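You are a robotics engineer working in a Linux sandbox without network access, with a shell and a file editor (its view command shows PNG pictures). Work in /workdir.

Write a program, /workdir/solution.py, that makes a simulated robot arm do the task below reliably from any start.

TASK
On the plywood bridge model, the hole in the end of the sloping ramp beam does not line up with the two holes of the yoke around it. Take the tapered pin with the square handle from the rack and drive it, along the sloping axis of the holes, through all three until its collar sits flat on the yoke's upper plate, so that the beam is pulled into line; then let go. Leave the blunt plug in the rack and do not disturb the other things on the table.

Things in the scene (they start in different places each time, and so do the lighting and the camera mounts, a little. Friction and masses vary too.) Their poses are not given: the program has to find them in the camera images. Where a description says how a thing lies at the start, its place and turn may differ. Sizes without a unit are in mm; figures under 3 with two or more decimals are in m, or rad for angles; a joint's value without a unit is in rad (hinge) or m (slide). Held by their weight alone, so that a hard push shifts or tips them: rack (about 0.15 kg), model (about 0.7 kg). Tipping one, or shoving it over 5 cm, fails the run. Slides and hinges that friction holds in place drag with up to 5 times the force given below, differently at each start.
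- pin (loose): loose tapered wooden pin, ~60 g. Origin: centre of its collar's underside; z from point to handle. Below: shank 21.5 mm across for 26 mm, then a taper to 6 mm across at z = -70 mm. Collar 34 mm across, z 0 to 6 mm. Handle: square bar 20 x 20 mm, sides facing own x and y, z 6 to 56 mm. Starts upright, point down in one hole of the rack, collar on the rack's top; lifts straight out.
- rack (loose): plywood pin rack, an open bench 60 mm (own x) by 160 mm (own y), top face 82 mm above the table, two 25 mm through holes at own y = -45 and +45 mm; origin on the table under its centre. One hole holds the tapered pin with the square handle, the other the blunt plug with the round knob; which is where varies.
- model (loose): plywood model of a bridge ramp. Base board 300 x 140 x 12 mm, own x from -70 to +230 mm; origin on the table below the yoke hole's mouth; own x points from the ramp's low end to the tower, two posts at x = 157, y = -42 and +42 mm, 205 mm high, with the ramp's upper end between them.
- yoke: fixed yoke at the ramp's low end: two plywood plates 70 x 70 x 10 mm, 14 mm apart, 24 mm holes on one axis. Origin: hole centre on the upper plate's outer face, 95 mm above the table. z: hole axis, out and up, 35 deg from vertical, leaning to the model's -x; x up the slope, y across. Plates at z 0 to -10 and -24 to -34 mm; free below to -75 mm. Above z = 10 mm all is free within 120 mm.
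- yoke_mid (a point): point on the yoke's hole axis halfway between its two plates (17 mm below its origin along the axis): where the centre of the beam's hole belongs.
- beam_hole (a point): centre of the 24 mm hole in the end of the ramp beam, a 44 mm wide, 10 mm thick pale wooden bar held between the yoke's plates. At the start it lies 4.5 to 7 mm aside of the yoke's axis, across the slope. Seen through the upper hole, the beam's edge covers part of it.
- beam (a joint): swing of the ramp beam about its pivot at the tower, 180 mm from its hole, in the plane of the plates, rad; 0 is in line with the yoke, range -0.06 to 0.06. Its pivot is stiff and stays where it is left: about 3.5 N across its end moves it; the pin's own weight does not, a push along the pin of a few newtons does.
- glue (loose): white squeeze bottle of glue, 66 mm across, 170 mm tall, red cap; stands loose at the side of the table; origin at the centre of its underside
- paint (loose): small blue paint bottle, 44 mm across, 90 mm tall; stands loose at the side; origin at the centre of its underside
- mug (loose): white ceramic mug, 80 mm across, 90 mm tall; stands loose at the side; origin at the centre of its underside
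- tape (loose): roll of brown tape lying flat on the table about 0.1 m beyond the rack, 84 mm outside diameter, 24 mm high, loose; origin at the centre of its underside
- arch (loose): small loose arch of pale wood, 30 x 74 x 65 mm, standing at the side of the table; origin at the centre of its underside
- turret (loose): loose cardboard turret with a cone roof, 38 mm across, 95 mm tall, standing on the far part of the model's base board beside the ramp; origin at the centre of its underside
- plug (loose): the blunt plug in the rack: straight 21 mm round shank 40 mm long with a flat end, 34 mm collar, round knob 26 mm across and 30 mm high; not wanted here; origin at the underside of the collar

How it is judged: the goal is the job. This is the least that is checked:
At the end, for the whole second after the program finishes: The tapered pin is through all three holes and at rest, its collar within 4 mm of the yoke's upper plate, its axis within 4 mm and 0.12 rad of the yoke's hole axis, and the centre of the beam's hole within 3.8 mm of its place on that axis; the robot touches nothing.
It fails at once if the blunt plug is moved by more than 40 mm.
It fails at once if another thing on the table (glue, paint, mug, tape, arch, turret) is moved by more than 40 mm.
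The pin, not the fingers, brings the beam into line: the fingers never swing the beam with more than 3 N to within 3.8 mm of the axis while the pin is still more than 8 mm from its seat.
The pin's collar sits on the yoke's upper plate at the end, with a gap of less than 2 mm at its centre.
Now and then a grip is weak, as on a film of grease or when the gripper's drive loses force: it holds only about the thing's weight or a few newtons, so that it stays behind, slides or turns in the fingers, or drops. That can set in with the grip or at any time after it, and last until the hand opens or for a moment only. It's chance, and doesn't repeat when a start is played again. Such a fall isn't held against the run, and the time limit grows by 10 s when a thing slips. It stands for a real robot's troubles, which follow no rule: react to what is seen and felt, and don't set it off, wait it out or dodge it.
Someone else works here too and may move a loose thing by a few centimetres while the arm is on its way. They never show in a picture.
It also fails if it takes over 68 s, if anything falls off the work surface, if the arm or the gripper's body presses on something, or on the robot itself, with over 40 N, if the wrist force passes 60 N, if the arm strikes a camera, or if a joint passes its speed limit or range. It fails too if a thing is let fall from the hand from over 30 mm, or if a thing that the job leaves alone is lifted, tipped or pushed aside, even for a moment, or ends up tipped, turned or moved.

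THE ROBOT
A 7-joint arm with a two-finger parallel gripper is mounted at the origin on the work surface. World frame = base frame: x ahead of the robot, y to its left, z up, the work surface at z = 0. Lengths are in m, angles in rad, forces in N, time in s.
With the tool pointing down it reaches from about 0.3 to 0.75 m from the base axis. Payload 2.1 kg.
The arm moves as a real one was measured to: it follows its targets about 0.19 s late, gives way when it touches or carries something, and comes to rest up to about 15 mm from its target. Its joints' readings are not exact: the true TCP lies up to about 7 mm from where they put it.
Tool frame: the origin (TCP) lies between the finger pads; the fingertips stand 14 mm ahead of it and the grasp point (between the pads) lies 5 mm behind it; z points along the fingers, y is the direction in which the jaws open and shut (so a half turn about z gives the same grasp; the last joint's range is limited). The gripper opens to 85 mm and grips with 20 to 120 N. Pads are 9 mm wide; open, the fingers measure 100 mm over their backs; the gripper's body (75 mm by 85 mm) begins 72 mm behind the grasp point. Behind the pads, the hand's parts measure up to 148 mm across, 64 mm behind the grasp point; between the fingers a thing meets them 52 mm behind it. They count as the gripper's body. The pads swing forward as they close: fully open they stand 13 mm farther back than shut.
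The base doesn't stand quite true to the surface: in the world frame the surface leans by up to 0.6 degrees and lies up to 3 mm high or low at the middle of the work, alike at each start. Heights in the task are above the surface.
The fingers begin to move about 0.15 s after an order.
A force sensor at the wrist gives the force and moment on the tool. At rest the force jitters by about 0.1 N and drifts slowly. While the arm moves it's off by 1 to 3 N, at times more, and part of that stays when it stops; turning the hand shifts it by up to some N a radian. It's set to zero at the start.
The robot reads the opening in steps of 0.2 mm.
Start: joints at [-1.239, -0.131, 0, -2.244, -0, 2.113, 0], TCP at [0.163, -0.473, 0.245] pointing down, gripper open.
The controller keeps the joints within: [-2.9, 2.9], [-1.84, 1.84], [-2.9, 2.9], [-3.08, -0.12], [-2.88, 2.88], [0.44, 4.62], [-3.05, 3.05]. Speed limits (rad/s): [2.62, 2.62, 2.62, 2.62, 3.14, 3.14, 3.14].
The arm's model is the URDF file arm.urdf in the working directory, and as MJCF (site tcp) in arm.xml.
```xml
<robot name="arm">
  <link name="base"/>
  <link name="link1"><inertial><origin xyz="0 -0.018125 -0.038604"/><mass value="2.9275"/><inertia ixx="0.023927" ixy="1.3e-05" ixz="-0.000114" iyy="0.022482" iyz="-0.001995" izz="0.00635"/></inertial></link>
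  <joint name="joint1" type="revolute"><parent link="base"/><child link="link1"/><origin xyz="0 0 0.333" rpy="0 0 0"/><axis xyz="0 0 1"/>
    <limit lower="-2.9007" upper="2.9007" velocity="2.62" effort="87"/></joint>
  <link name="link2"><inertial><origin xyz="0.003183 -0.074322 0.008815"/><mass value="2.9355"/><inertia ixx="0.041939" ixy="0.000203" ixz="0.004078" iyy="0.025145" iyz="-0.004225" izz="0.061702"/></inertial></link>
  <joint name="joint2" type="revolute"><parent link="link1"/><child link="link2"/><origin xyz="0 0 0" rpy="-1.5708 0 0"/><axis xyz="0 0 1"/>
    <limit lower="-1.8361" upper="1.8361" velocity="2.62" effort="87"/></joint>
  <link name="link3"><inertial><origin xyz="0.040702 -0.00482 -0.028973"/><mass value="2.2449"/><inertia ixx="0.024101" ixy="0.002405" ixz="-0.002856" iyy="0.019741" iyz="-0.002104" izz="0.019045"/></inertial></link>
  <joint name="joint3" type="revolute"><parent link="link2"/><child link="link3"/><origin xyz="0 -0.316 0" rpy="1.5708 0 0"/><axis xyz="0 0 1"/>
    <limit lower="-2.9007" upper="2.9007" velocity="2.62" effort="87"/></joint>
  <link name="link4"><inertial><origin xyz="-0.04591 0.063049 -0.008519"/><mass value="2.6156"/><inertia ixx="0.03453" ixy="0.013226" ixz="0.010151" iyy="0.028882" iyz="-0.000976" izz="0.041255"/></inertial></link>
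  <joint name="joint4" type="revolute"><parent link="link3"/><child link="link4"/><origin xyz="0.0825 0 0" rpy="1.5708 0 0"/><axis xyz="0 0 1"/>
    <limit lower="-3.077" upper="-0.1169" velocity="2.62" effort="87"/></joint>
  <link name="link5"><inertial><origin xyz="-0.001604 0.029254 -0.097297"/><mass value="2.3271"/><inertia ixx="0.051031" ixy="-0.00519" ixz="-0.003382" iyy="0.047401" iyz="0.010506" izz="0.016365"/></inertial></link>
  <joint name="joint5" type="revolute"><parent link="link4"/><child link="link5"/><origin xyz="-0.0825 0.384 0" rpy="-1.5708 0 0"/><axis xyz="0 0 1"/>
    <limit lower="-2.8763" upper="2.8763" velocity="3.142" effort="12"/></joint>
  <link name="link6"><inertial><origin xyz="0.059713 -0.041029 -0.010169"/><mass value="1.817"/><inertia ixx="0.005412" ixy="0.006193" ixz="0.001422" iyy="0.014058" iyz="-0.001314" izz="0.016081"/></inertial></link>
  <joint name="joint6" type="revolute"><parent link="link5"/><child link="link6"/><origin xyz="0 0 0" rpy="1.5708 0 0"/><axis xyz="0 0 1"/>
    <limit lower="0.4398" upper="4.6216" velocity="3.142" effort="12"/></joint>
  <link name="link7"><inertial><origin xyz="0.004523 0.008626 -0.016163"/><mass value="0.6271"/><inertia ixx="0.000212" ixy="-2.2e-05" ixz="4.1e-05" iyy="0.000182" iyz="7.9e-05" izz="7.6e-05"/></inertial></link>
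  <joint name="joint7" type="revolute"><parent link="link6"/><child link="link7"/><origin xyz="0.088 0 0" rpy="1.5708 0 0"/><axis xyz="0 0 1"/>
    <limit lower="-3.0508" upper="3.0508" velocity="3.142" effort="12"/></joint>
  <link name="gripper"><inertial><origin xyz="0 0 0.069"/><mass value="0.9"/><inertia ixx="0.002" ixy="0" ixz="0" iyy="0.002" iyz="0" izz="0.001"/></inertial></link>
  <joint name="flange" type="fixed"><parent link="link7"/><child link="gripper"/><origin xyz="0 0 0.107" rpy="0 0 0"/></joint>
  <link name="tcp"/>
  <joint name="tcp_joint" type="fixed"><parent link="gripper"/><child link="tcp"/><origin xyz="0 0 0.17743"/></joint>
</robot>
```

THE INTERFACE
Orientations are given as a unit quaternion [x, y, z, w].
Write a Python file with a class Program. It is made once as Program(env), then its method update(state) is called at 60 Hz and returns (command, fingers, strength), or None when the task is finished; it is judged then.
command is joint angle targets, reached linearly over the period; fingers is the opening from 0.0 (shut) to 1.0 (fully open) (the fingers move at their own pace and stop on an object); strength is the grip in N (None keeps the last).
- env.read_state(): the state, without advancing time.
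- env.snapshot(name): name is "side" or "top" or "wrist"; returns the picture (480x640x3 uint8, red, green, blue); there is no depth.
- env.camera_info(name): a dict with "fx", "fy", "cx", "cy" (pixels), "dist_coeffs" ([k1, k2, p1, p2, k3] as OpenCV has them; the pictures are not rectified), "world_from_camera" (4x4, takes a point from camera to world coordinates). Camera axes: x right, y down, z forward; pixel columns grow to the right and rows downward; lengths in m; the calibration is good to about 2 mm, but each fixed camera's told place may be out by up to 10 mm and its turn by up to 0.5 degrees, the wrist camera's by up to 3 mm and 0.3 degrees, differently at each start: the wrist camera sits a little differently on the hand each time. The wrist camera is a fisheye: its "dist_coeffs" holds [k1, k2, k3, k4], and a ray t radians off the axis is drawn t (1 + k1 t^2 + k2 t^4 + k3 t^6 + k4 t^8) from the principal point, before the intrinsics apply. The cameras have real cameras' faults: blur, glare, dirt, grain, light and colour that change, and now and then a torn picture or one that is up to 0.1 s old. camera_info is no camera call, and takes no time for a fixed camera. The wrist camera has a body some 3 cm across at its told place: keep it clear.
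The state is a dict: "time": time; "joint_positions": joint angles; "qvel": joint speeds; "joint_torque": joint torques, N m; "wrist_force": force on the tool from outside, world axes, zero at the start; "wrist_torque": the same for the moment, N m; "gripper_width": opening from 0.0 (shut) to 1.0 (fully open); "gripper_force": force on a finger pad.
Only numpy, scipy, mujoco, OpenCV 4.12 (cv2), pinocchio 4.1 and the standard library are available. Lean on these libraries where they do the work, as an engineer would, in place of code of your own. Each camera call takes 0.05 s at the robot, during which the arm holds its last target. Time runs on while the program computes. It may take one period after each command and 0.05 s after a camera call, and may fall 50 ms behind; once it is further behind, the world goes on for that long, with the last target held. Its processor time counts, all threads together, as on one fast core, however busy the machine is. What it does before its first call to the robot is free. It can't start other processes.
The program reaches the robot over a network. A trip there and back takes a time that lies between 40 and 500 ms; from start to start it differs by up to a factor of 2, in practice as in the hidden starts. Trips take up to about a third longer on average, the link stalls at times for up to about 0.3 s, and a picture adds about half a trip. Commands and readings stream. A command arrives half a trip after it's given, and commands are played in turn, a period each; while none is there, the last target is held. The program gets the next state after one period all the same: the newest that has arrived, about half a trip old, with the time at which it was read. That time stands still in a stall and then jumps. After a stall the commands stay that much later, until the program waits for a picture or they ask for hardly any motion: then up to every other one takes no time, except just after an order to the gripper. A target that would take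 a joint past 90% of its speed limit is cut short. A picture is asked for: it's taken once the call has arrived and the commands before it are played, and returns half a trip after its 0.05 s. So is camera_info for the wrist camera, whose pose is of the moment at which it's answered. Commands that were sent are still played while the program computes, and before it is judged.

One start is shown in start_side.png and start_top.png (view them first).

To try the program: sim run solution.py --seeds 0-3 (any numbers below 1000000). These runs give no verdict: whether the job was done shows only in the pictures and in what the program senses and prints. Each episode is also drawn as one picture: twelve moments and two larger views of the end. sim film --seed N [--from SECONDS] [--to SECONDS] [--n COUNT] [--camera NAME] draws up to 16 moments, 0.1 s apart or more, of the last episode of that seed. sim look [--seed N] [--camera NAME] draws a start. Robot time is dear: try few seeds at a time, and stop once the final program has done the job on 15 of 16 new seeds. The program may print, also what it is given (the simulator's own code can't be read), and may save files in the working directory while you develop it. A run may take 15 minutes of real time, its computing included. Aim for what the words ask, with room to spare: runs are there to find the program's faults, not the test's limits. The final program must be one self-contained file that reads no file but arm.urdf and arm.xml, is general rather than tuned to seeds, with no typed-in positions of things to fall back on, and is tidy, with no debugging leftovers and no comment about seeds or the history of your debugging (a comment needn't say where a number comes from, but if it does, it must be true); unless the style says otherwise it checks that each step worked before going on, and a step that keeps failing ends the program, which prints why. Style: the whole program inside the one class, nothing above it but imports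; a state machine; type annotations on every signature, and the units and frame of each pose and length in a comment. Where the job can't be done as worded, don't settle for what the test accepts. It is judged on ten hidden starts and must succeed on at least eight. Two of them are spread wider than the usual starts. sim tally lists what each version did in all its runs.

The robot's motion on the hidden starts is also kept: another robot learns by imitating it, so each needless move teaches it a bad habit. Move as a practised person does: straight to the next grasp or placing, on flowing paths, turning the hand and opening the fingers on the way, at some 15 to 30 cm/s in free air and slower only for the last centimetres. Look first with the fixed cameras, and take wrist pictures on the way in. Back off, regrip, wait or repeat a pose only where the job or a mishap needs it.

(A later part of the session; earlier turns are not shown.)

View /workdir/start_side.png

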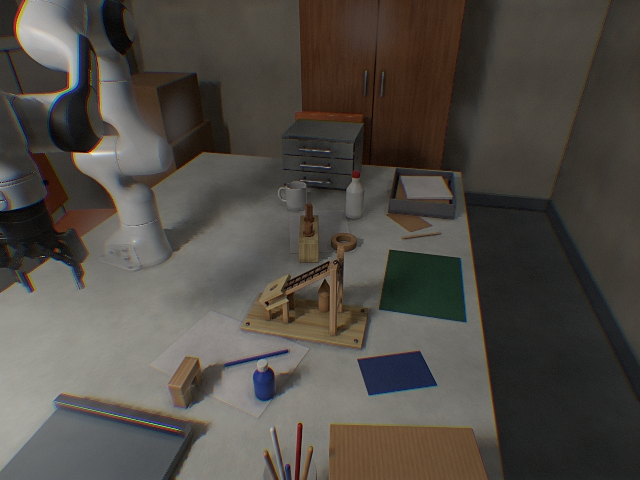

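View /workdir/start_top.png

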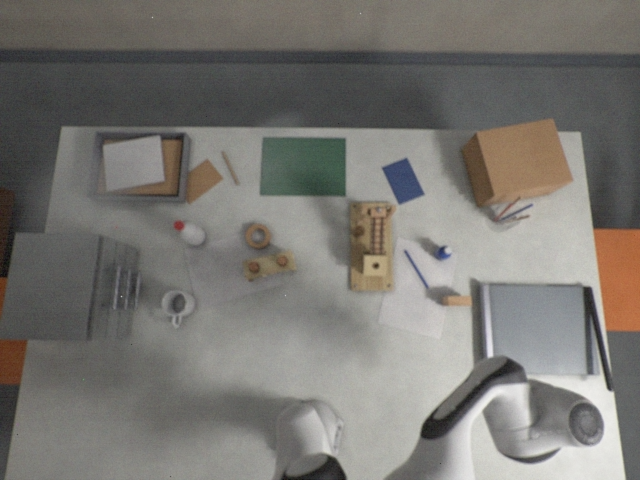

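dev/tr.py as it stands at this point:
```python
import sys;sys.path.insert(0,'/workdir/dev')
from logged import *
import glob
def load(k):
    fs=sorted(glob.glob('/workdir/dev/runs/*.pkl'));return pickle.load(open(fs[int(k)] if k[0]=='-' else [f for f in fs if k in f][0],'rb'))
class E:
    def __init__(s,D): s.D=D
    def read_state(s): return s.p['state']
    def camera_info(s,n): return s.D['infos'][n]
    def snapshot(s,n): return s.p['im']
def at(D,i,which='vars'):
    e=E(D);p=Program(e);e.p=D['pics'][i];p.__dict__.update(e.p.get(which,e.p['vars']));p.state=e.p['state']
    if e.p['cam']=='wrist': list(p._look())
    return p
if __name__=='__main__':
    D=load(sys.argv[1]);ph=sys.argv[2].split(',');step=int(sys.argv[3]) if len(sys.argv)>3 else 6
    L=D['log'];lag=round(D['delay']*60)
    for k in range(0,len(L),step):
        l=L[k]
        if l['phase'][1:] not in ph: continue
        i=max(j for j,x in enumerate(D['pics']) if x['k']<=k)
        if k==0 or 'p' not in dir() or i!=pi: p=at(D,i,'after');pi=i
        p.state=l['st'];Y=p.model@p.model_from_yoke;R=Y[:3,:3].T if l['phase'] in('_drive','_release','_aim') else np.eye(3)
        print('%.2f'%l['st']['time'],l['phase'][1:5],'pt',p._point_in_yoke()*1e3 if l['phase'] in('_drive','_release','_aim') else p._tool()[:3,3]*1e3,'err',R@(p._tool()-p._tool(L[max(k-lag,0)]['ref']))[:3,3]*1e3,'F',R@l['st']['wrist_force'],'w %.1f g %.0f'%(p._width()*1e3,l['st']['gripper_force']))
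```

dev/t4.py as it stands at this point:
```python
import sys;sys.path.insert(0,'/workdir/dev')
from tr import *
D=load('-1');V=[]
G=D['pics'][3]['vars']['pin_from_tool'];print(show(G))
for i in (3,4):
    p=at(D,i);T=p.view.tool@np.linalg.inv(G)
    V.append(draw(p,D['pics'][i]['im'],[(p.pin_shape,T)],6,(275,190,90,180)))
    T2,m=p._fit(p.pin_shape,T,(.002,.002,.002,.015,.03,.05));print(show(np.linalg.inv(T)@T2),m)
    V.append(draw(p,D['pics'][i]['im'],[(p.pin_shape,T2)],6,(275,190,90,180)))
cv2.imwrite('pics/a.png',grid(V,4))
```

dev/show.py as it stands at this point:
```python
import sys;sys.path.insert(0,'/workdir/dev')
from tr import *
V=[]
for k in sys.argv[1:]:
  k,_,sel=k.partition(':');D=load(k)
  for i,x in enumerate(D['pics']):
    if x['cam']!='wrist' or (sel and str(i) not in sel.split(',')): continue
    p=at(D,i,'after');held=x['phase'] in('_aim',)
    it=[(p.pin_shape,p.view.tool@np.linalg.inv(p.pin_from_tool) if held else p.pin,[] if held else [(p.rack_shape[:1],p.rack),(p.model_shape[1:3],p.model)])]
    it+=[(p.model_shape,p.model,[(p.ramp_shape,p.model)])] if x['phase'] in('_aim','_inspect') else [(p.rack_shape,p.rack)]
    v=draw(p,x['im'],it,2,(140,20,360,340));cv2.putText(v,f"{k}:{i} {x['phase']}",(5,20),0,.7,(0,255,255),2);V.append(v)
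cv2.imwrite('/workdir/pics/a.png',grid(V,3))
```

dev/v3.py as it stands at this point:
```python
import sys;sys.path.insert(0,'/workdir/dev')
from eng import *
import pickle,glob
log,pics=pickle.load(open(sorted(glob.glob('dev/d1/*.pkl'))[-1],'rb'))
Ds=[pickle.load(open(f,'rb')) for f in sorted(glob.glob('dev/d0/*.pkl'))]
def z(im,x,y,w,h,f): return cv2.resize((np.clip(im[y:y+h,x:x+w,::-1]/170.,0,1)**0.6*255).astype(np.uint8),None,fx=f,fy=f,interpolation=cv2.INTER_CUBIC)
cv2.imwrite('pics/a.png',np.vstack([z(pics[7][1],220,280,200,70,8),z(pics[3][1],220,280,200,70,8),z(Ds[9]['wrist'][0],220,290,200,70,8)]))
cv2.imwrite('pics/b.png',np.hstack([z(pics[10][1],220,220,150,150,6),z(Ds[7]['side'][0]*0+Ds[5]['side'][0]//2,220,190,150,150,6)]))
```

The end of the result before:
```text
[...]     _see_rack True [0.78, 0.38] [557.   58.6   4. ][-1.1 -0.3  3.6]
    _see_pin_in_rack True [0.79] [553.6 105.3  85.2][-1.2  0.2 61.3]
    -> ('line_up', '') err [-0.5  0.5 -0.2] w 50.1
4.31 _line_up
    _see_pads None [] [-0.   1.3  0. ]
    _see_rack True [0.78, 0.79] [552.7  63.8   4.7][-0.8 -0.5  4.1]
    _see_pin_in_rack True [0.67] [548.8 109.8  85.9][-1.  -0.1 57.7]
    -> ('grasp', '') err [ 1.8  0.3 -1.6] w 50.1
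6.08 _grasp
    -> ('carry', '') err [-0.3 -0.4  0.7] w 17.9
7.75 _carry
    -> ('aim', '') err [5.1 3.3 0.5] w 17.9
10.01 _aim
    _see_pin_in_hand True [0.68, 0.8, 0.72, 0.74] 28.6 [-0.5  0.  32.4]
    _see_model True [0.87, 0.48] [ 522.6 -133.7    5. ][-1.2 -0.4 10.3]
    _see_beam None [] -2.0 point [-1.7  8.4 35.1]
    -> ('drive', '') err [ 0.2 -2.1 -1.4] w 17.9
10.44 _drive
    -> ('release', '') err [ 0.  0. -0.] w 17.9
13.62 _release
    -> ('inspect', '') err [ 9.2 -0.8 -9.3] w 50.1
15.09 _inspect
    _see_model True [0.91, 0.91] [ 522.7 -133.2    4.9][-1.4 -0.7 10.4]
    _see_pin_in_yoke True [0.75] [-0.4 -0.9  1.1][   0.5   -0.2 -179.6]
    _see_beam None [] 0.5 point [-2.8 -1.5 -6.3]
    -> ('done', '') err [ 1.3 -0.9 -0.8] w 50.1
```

```bash
cd /workdir; cat > dev/t5.py <<'E'
import sys;sys.path.insert(0,'/workdir/dev')
from tr import *
V=[]
for k in sys.argv[1:]:
  D=load(k)
  for i,x in enumerate(D['pics']):
    if x['phase'] not in('_aim',): continue
    p=at(D,i,'after');Y=p.model@p.model_from_yoke
    X,Yy=np.meshgrid(np.arange(-.045,.2,.0003),np.arange(.045,-.045,-.0003))
    uv=p._project(p._apply(p._camera_from(Y),np.dstack([X,Yy,0*X-.006]))).astype(np.float32)
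    v=cv2.remap(x['im'][...,::-1].copy(),uv,None,cv2.INTER_CUBIC);v=np.clip(v/np.percentile(v,97)*255,0,255).astype(np.uint8)
    for y in(-12,12): cv2.line(v,(0,int(150-y/.3)),(800,int(150-y/.3)),(0,255,0),1)
    cv2.putText(v,f'{k} {p.beam_offset*1e3:.1f} eye {np.linalg.inv(p._camera_from(Y))[:3,3]*1e3}',(5,20),0,.7,(0,255,255),2);V.append(v)
cv2.imwrite('pics/b.png',grid(V,2))
E
python dev/t5.py -4 -3 -2 -1 -5; python dev/show.py -4:2,3,4 -3:2,3,4 -2:2,3,5 -1:2,3,4
```

View /workdir/pics/b.png

View /workdir/pics/a.png

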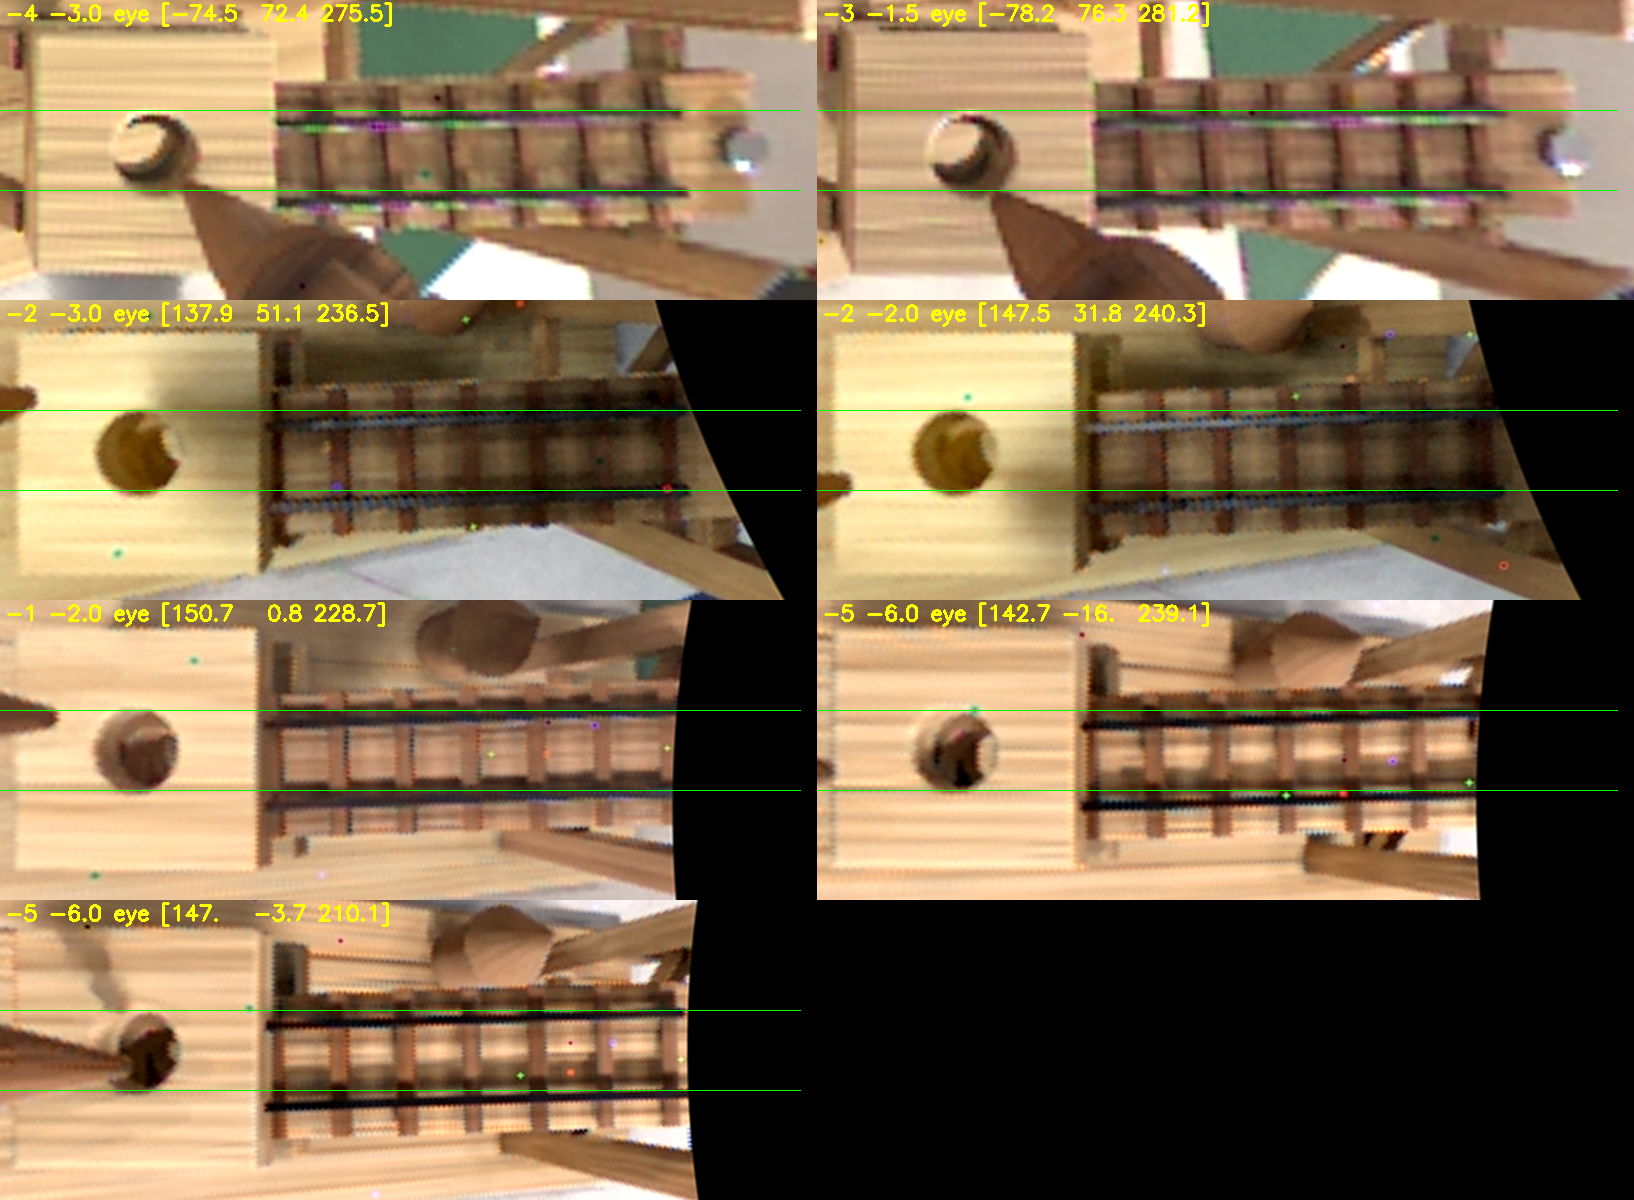

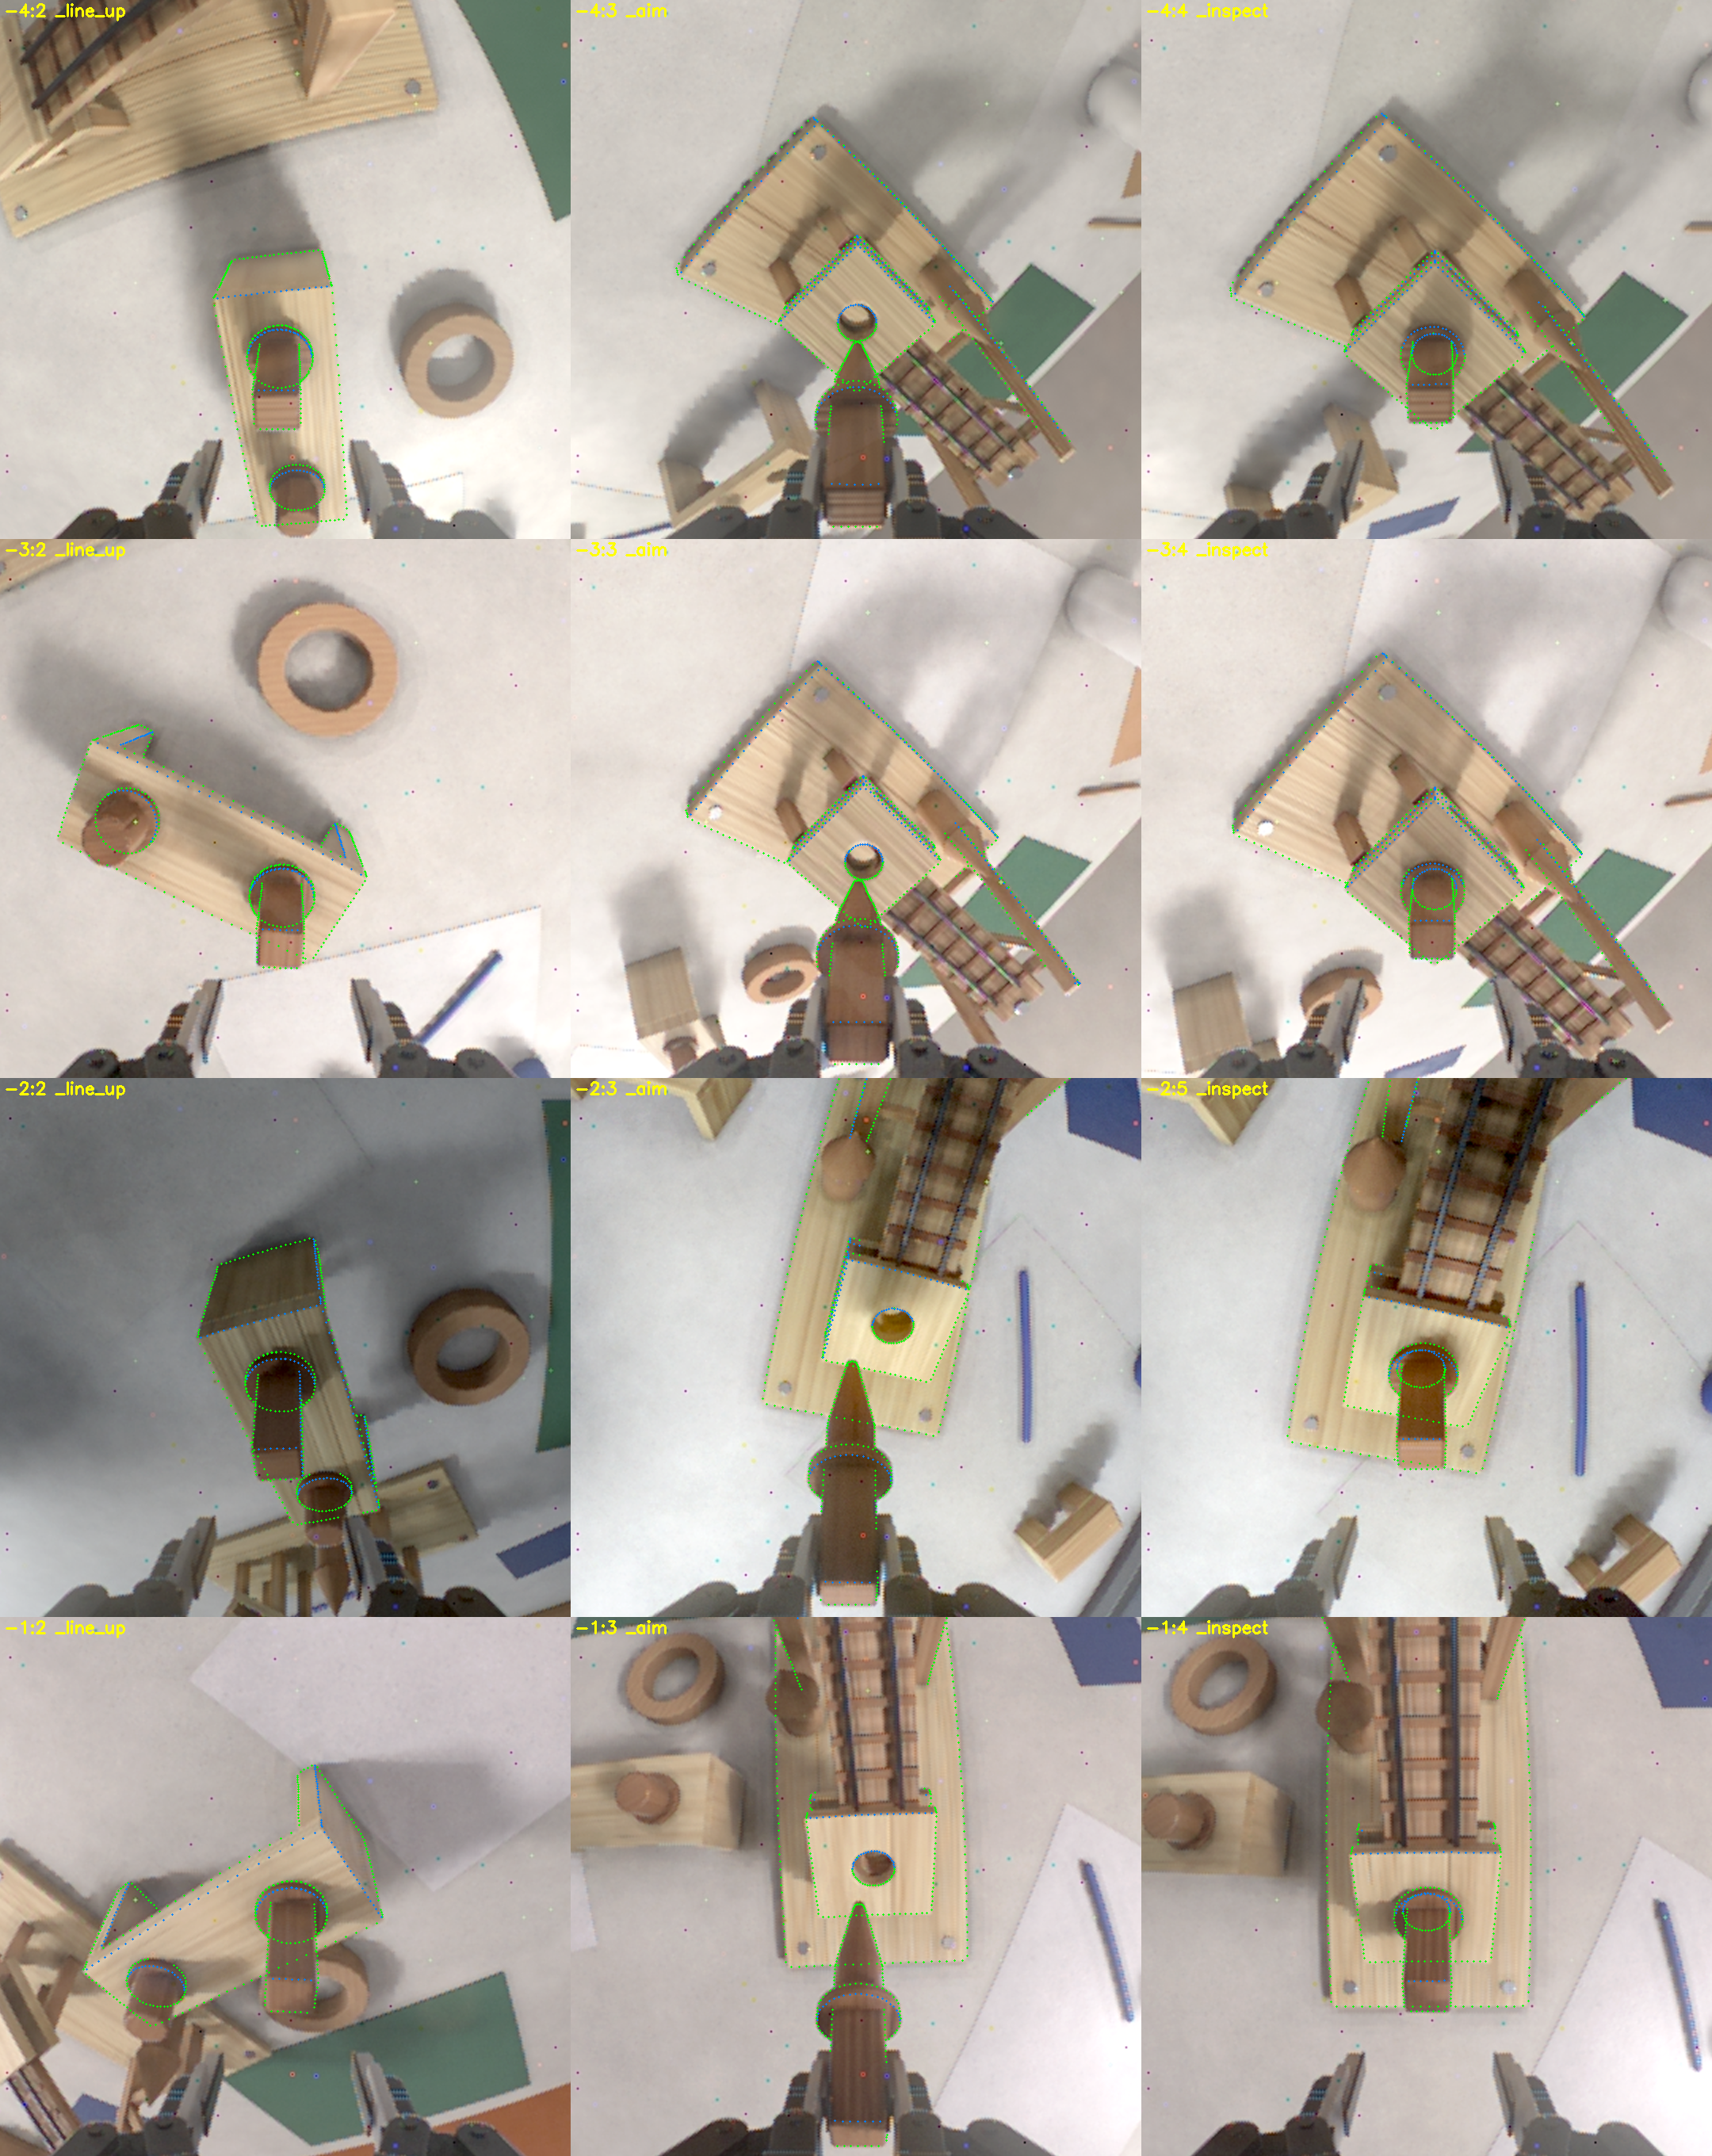

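```bash
cd /workdir; python dev/tr.py -2 line_up,grasp,carry 8 | cut -c1-120 | head -50; cat > dev/t4.py <<'E'
import sys;sys.path.insert(0,'/workdir/dev')
from tr import *
V=[]
for k in sys.argv[1:]:
    D=load(k);i=3
    G=D['pics'][3]['vars']['pin_from_tool']
    p=at(D,i);T=p.view.tool@np.linalg.inv(G);print(p._grasp_terms(G)[1]*1e3,p.state['qvel']*1e3,D['pics'][2]['state']['qvel']*1e3)
    V.append(draw(p,D['pics'][i]['im'],[(p.pin_shape,T)],5,(275,190,90,200)))
    V.append(draw(p,D['pics'][i]['im'],[(p.pin_shape,p.view.tool@np.linalg.inv(D['pics'][i]['after']['pin_from_tool']))],5,(275,190,90,200)))
cv2.imwrite('pics/a.png',grid(V,4))
E
python dev/t4.py -2 -1
```

View /workdir/pics/a.png

```text
3.85 line pt [549.   67.9 245.2] err [-0.4 -0.2 -0.2] F [-0.   1.1 -0.2] w 50.1 g 0
4.35 line pt [548.9  68.7 245.2] err [-0.5  0.5 -0.2] F [-0.3  0.3  0.3] w 50.1 g 0
4.48 line pt [548.9  68.7 245.2] err [-0.5  0.5 -0.2] F [-0.2  0.2  0.4] w 50.1 g 0
4.62 line pt [549.7  69.3 242.2] err [-0.7  0.1 -0.3] F [-0.3 -0.6  1.5] w 50.1 g 0
4.74 line pt [553.6  74.  228.9] err [-1.2 -1.   1.3] F [ 0.5 -0.7  1.6] w 50.1 g 0
4.88 line pt [560.2  83.4 203.2] err [-1.6 -2.1  2.9] F [0.7 0.4 0.3] w 50.1 g 0
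5.01 line pt [565.2  92.  181. ] err [-0.9 -1.9  2.7] F [-0.3  0.9 -0.9] w 50.1 g 0
5.15 line pt [567.   96.1 171.8] err [-0.3 -0.4  0.7] F [ 0.1  0.5 -0.1] w 50.1 g 0
5.63 gras pt [567.   96.7 170.4] err [-0.4  0.  -0.3] F [0.1 0.3 0.4] w 50.1 g 0
5.78 gras pt [567.   96.7 170.4] err [-0.4  0.  -0.3] F [-0.4  0.5  0.2] w 50.1 g 0
5.91 gras pt [567.1  96.8 168.2] err [-0.4  0.  -0.4] F [-0.5  0.6  1. ] w 50.1 g 0
6.04 gras pt [567.3  97.  154.6] err [-0.3 -0.1  0.3] F [ 0.1 -0.4  1.1] w 50.1 g 0
6.17 gras pt [567.5  97.5 137.8] err [0.1 0.  1.6] F [ 0.   0.  -0.4] w 50.1 g 0
6.30 gras pt [567.5  97.6 124. ] err [0.2 0.  1.1] F [ 0.1  0.1 -0.4] w 50.1 g 0
6.44 gras pt [567.5  97.4 113.3] err [ 0.3 -0.2  0.4] F [ 0.3  0.4 -0.7] w 50.1 g 0
6.58 gras pt [567.6  97.5 110.6] err [ 0.4 -0.   0. ] F [-0.2  0.4  0.1] w 50.1 g 0
6.71 gras pt [567.6  97.5 110.6] err [ 0.4 -0.   0. ] F [0.  0.2 0.6] w 50.1 g 0
6.83 gras pt [567.6  97.5 110.6] err [ 0.4 -0.   0. ] F [-0.1  0.4  0.2] w 34.1 g 0
6.97 gras pt [567.8  97.6 110.9] err [0.6 0.1 0.4] F [-0.4  0.1  0.3] w 18.1 g 78
7.11 carr pt [567.8  97.6 110.9] err [0.6 0.1 0.3] F [-0.   0.4 -0.1] w 18.1 g 78
7.24 carr pt [567.8  97.6 110.9] err [0.6 0.1 0.3] F [ 0.1  0.2 -0.4] w 18.1 g 78
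7.37 carr pt [567.6  97.4 111. ] err [ 0.4 -0.1 -0. ] F [-0.3  0.1 -0.5] w 18.1 g 78
7.50 carr pt [567.6  96.9 114.4] err [ 0.3 -0.7 -1.4] F [-0.2 -0.  -0.7] w 18.1 g 78
7.64 carr pt [568.3  96.9 126.5] err [ 0.9 -0.6 -1.9] F [-0.7 -0.1 -1. ] w 19.5 g 13
7.78 carr pt [568.9  97.3 145.5] err [ 1.2 -0.3 -2.4] F [-0.2 -0.3 -0.4] w 17.9 g 78
7.90 carr pt [569.6  97.5 169.1] err [ 1.7 -0.1 -4.3] F [-0.4  0.2 -0.7] w 17.9 g 78
8.03 carr pt [569.8  96.1 198.8] err [ 2.1  0.1 -4.4] F [-0.8  2.2 -0.7] w 17.9 g 79
8.18 carr pt [567.5  84.  228.9] err [ 2.1  0.  -1.8] F [-0.2  1.9 -0. ] w 17.9 g 79
8.30 carr pt [563.4  60.2 249.5] err [ 4.   2.7 -2. ] F [-0.7  2.5  0.9] w 17.9 g 79
8.44 carr pt [555.4  25.9 267.9] err [ 5.1  0.3 -0.6] F [-0.   0.2 -0.8] w 17.9 g 79
8.57 carr pt [544.4  -6.  283.9] err [ 5.7 -0.9 -0.6] F [ 1.   0.4 -1.1] w 17.9 g 79
8.70 carr pt [531.7 -33.9 298.3] err [ 6.7  0.2 -1.5] F [ 0.3 -0.2 -1.4] w 17.9 g 79
8.84 carr pt [515.  -63.1 313. ] err [ 5.5 -1.7 -0.3] F [ 0.5 -1.2  0.5] w 17.9 g 79
8.97 carr pt [498.  -88.7 318.5] err [ 4.7 -1.7  0.2] F [-0.8 -0.8  0.5] w 17.9 g 79
9.11 carr pt [ 480.9 -113.1  309. ] err [ 4.  -1.5  1. ] F [-0.2 -0.6  0.3] w 17.9 g 79
9.23 carr pt [ 464.1 -135.2  291.5] err [ 5.1 -0.   2.4] F [ 0.6 -0.2  0.3] w 17.9 g 79
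9.38 carr pt [ 442.6 -158.7  270.2] err [ 4.  -1.6  0.6] F [-0.9 -1.2 -0.8] w 17.9 g 79
9.51 carr pt [ 419.8 -179.1  250.6] err [ 3.8 -1.7  0.2] F [-0.6 -0.3 -1.1] w 17.9 g 79
9.64 carr pt [ 395.1 -197.5  231.7] err [ 3.7 -1.7  0.1] F [-1.1 -0.9 -1.3] w 17.9 g 79
9.78 carr pt [ 373.2 -211.2  216.4] err [ 3.2 -2.  -0.3] F [-1.9 -1.1 -0.5] w 17.9 g 79
[-0.2  0.  30.3] [-1.6  0.6 -1.1 -2.5 -0.6 -2.8  0.5] [ 0.3  2.5 -0.7 -0.5 -2.  -2.5  0.9]
[-0.   0.  30.7] [ 1.4 -0.2 -1.2  2.6 -1.5  0.5 -0.1] [-0.7 -0.4  0.3  1.4 -0.3  3.   0.4]
```

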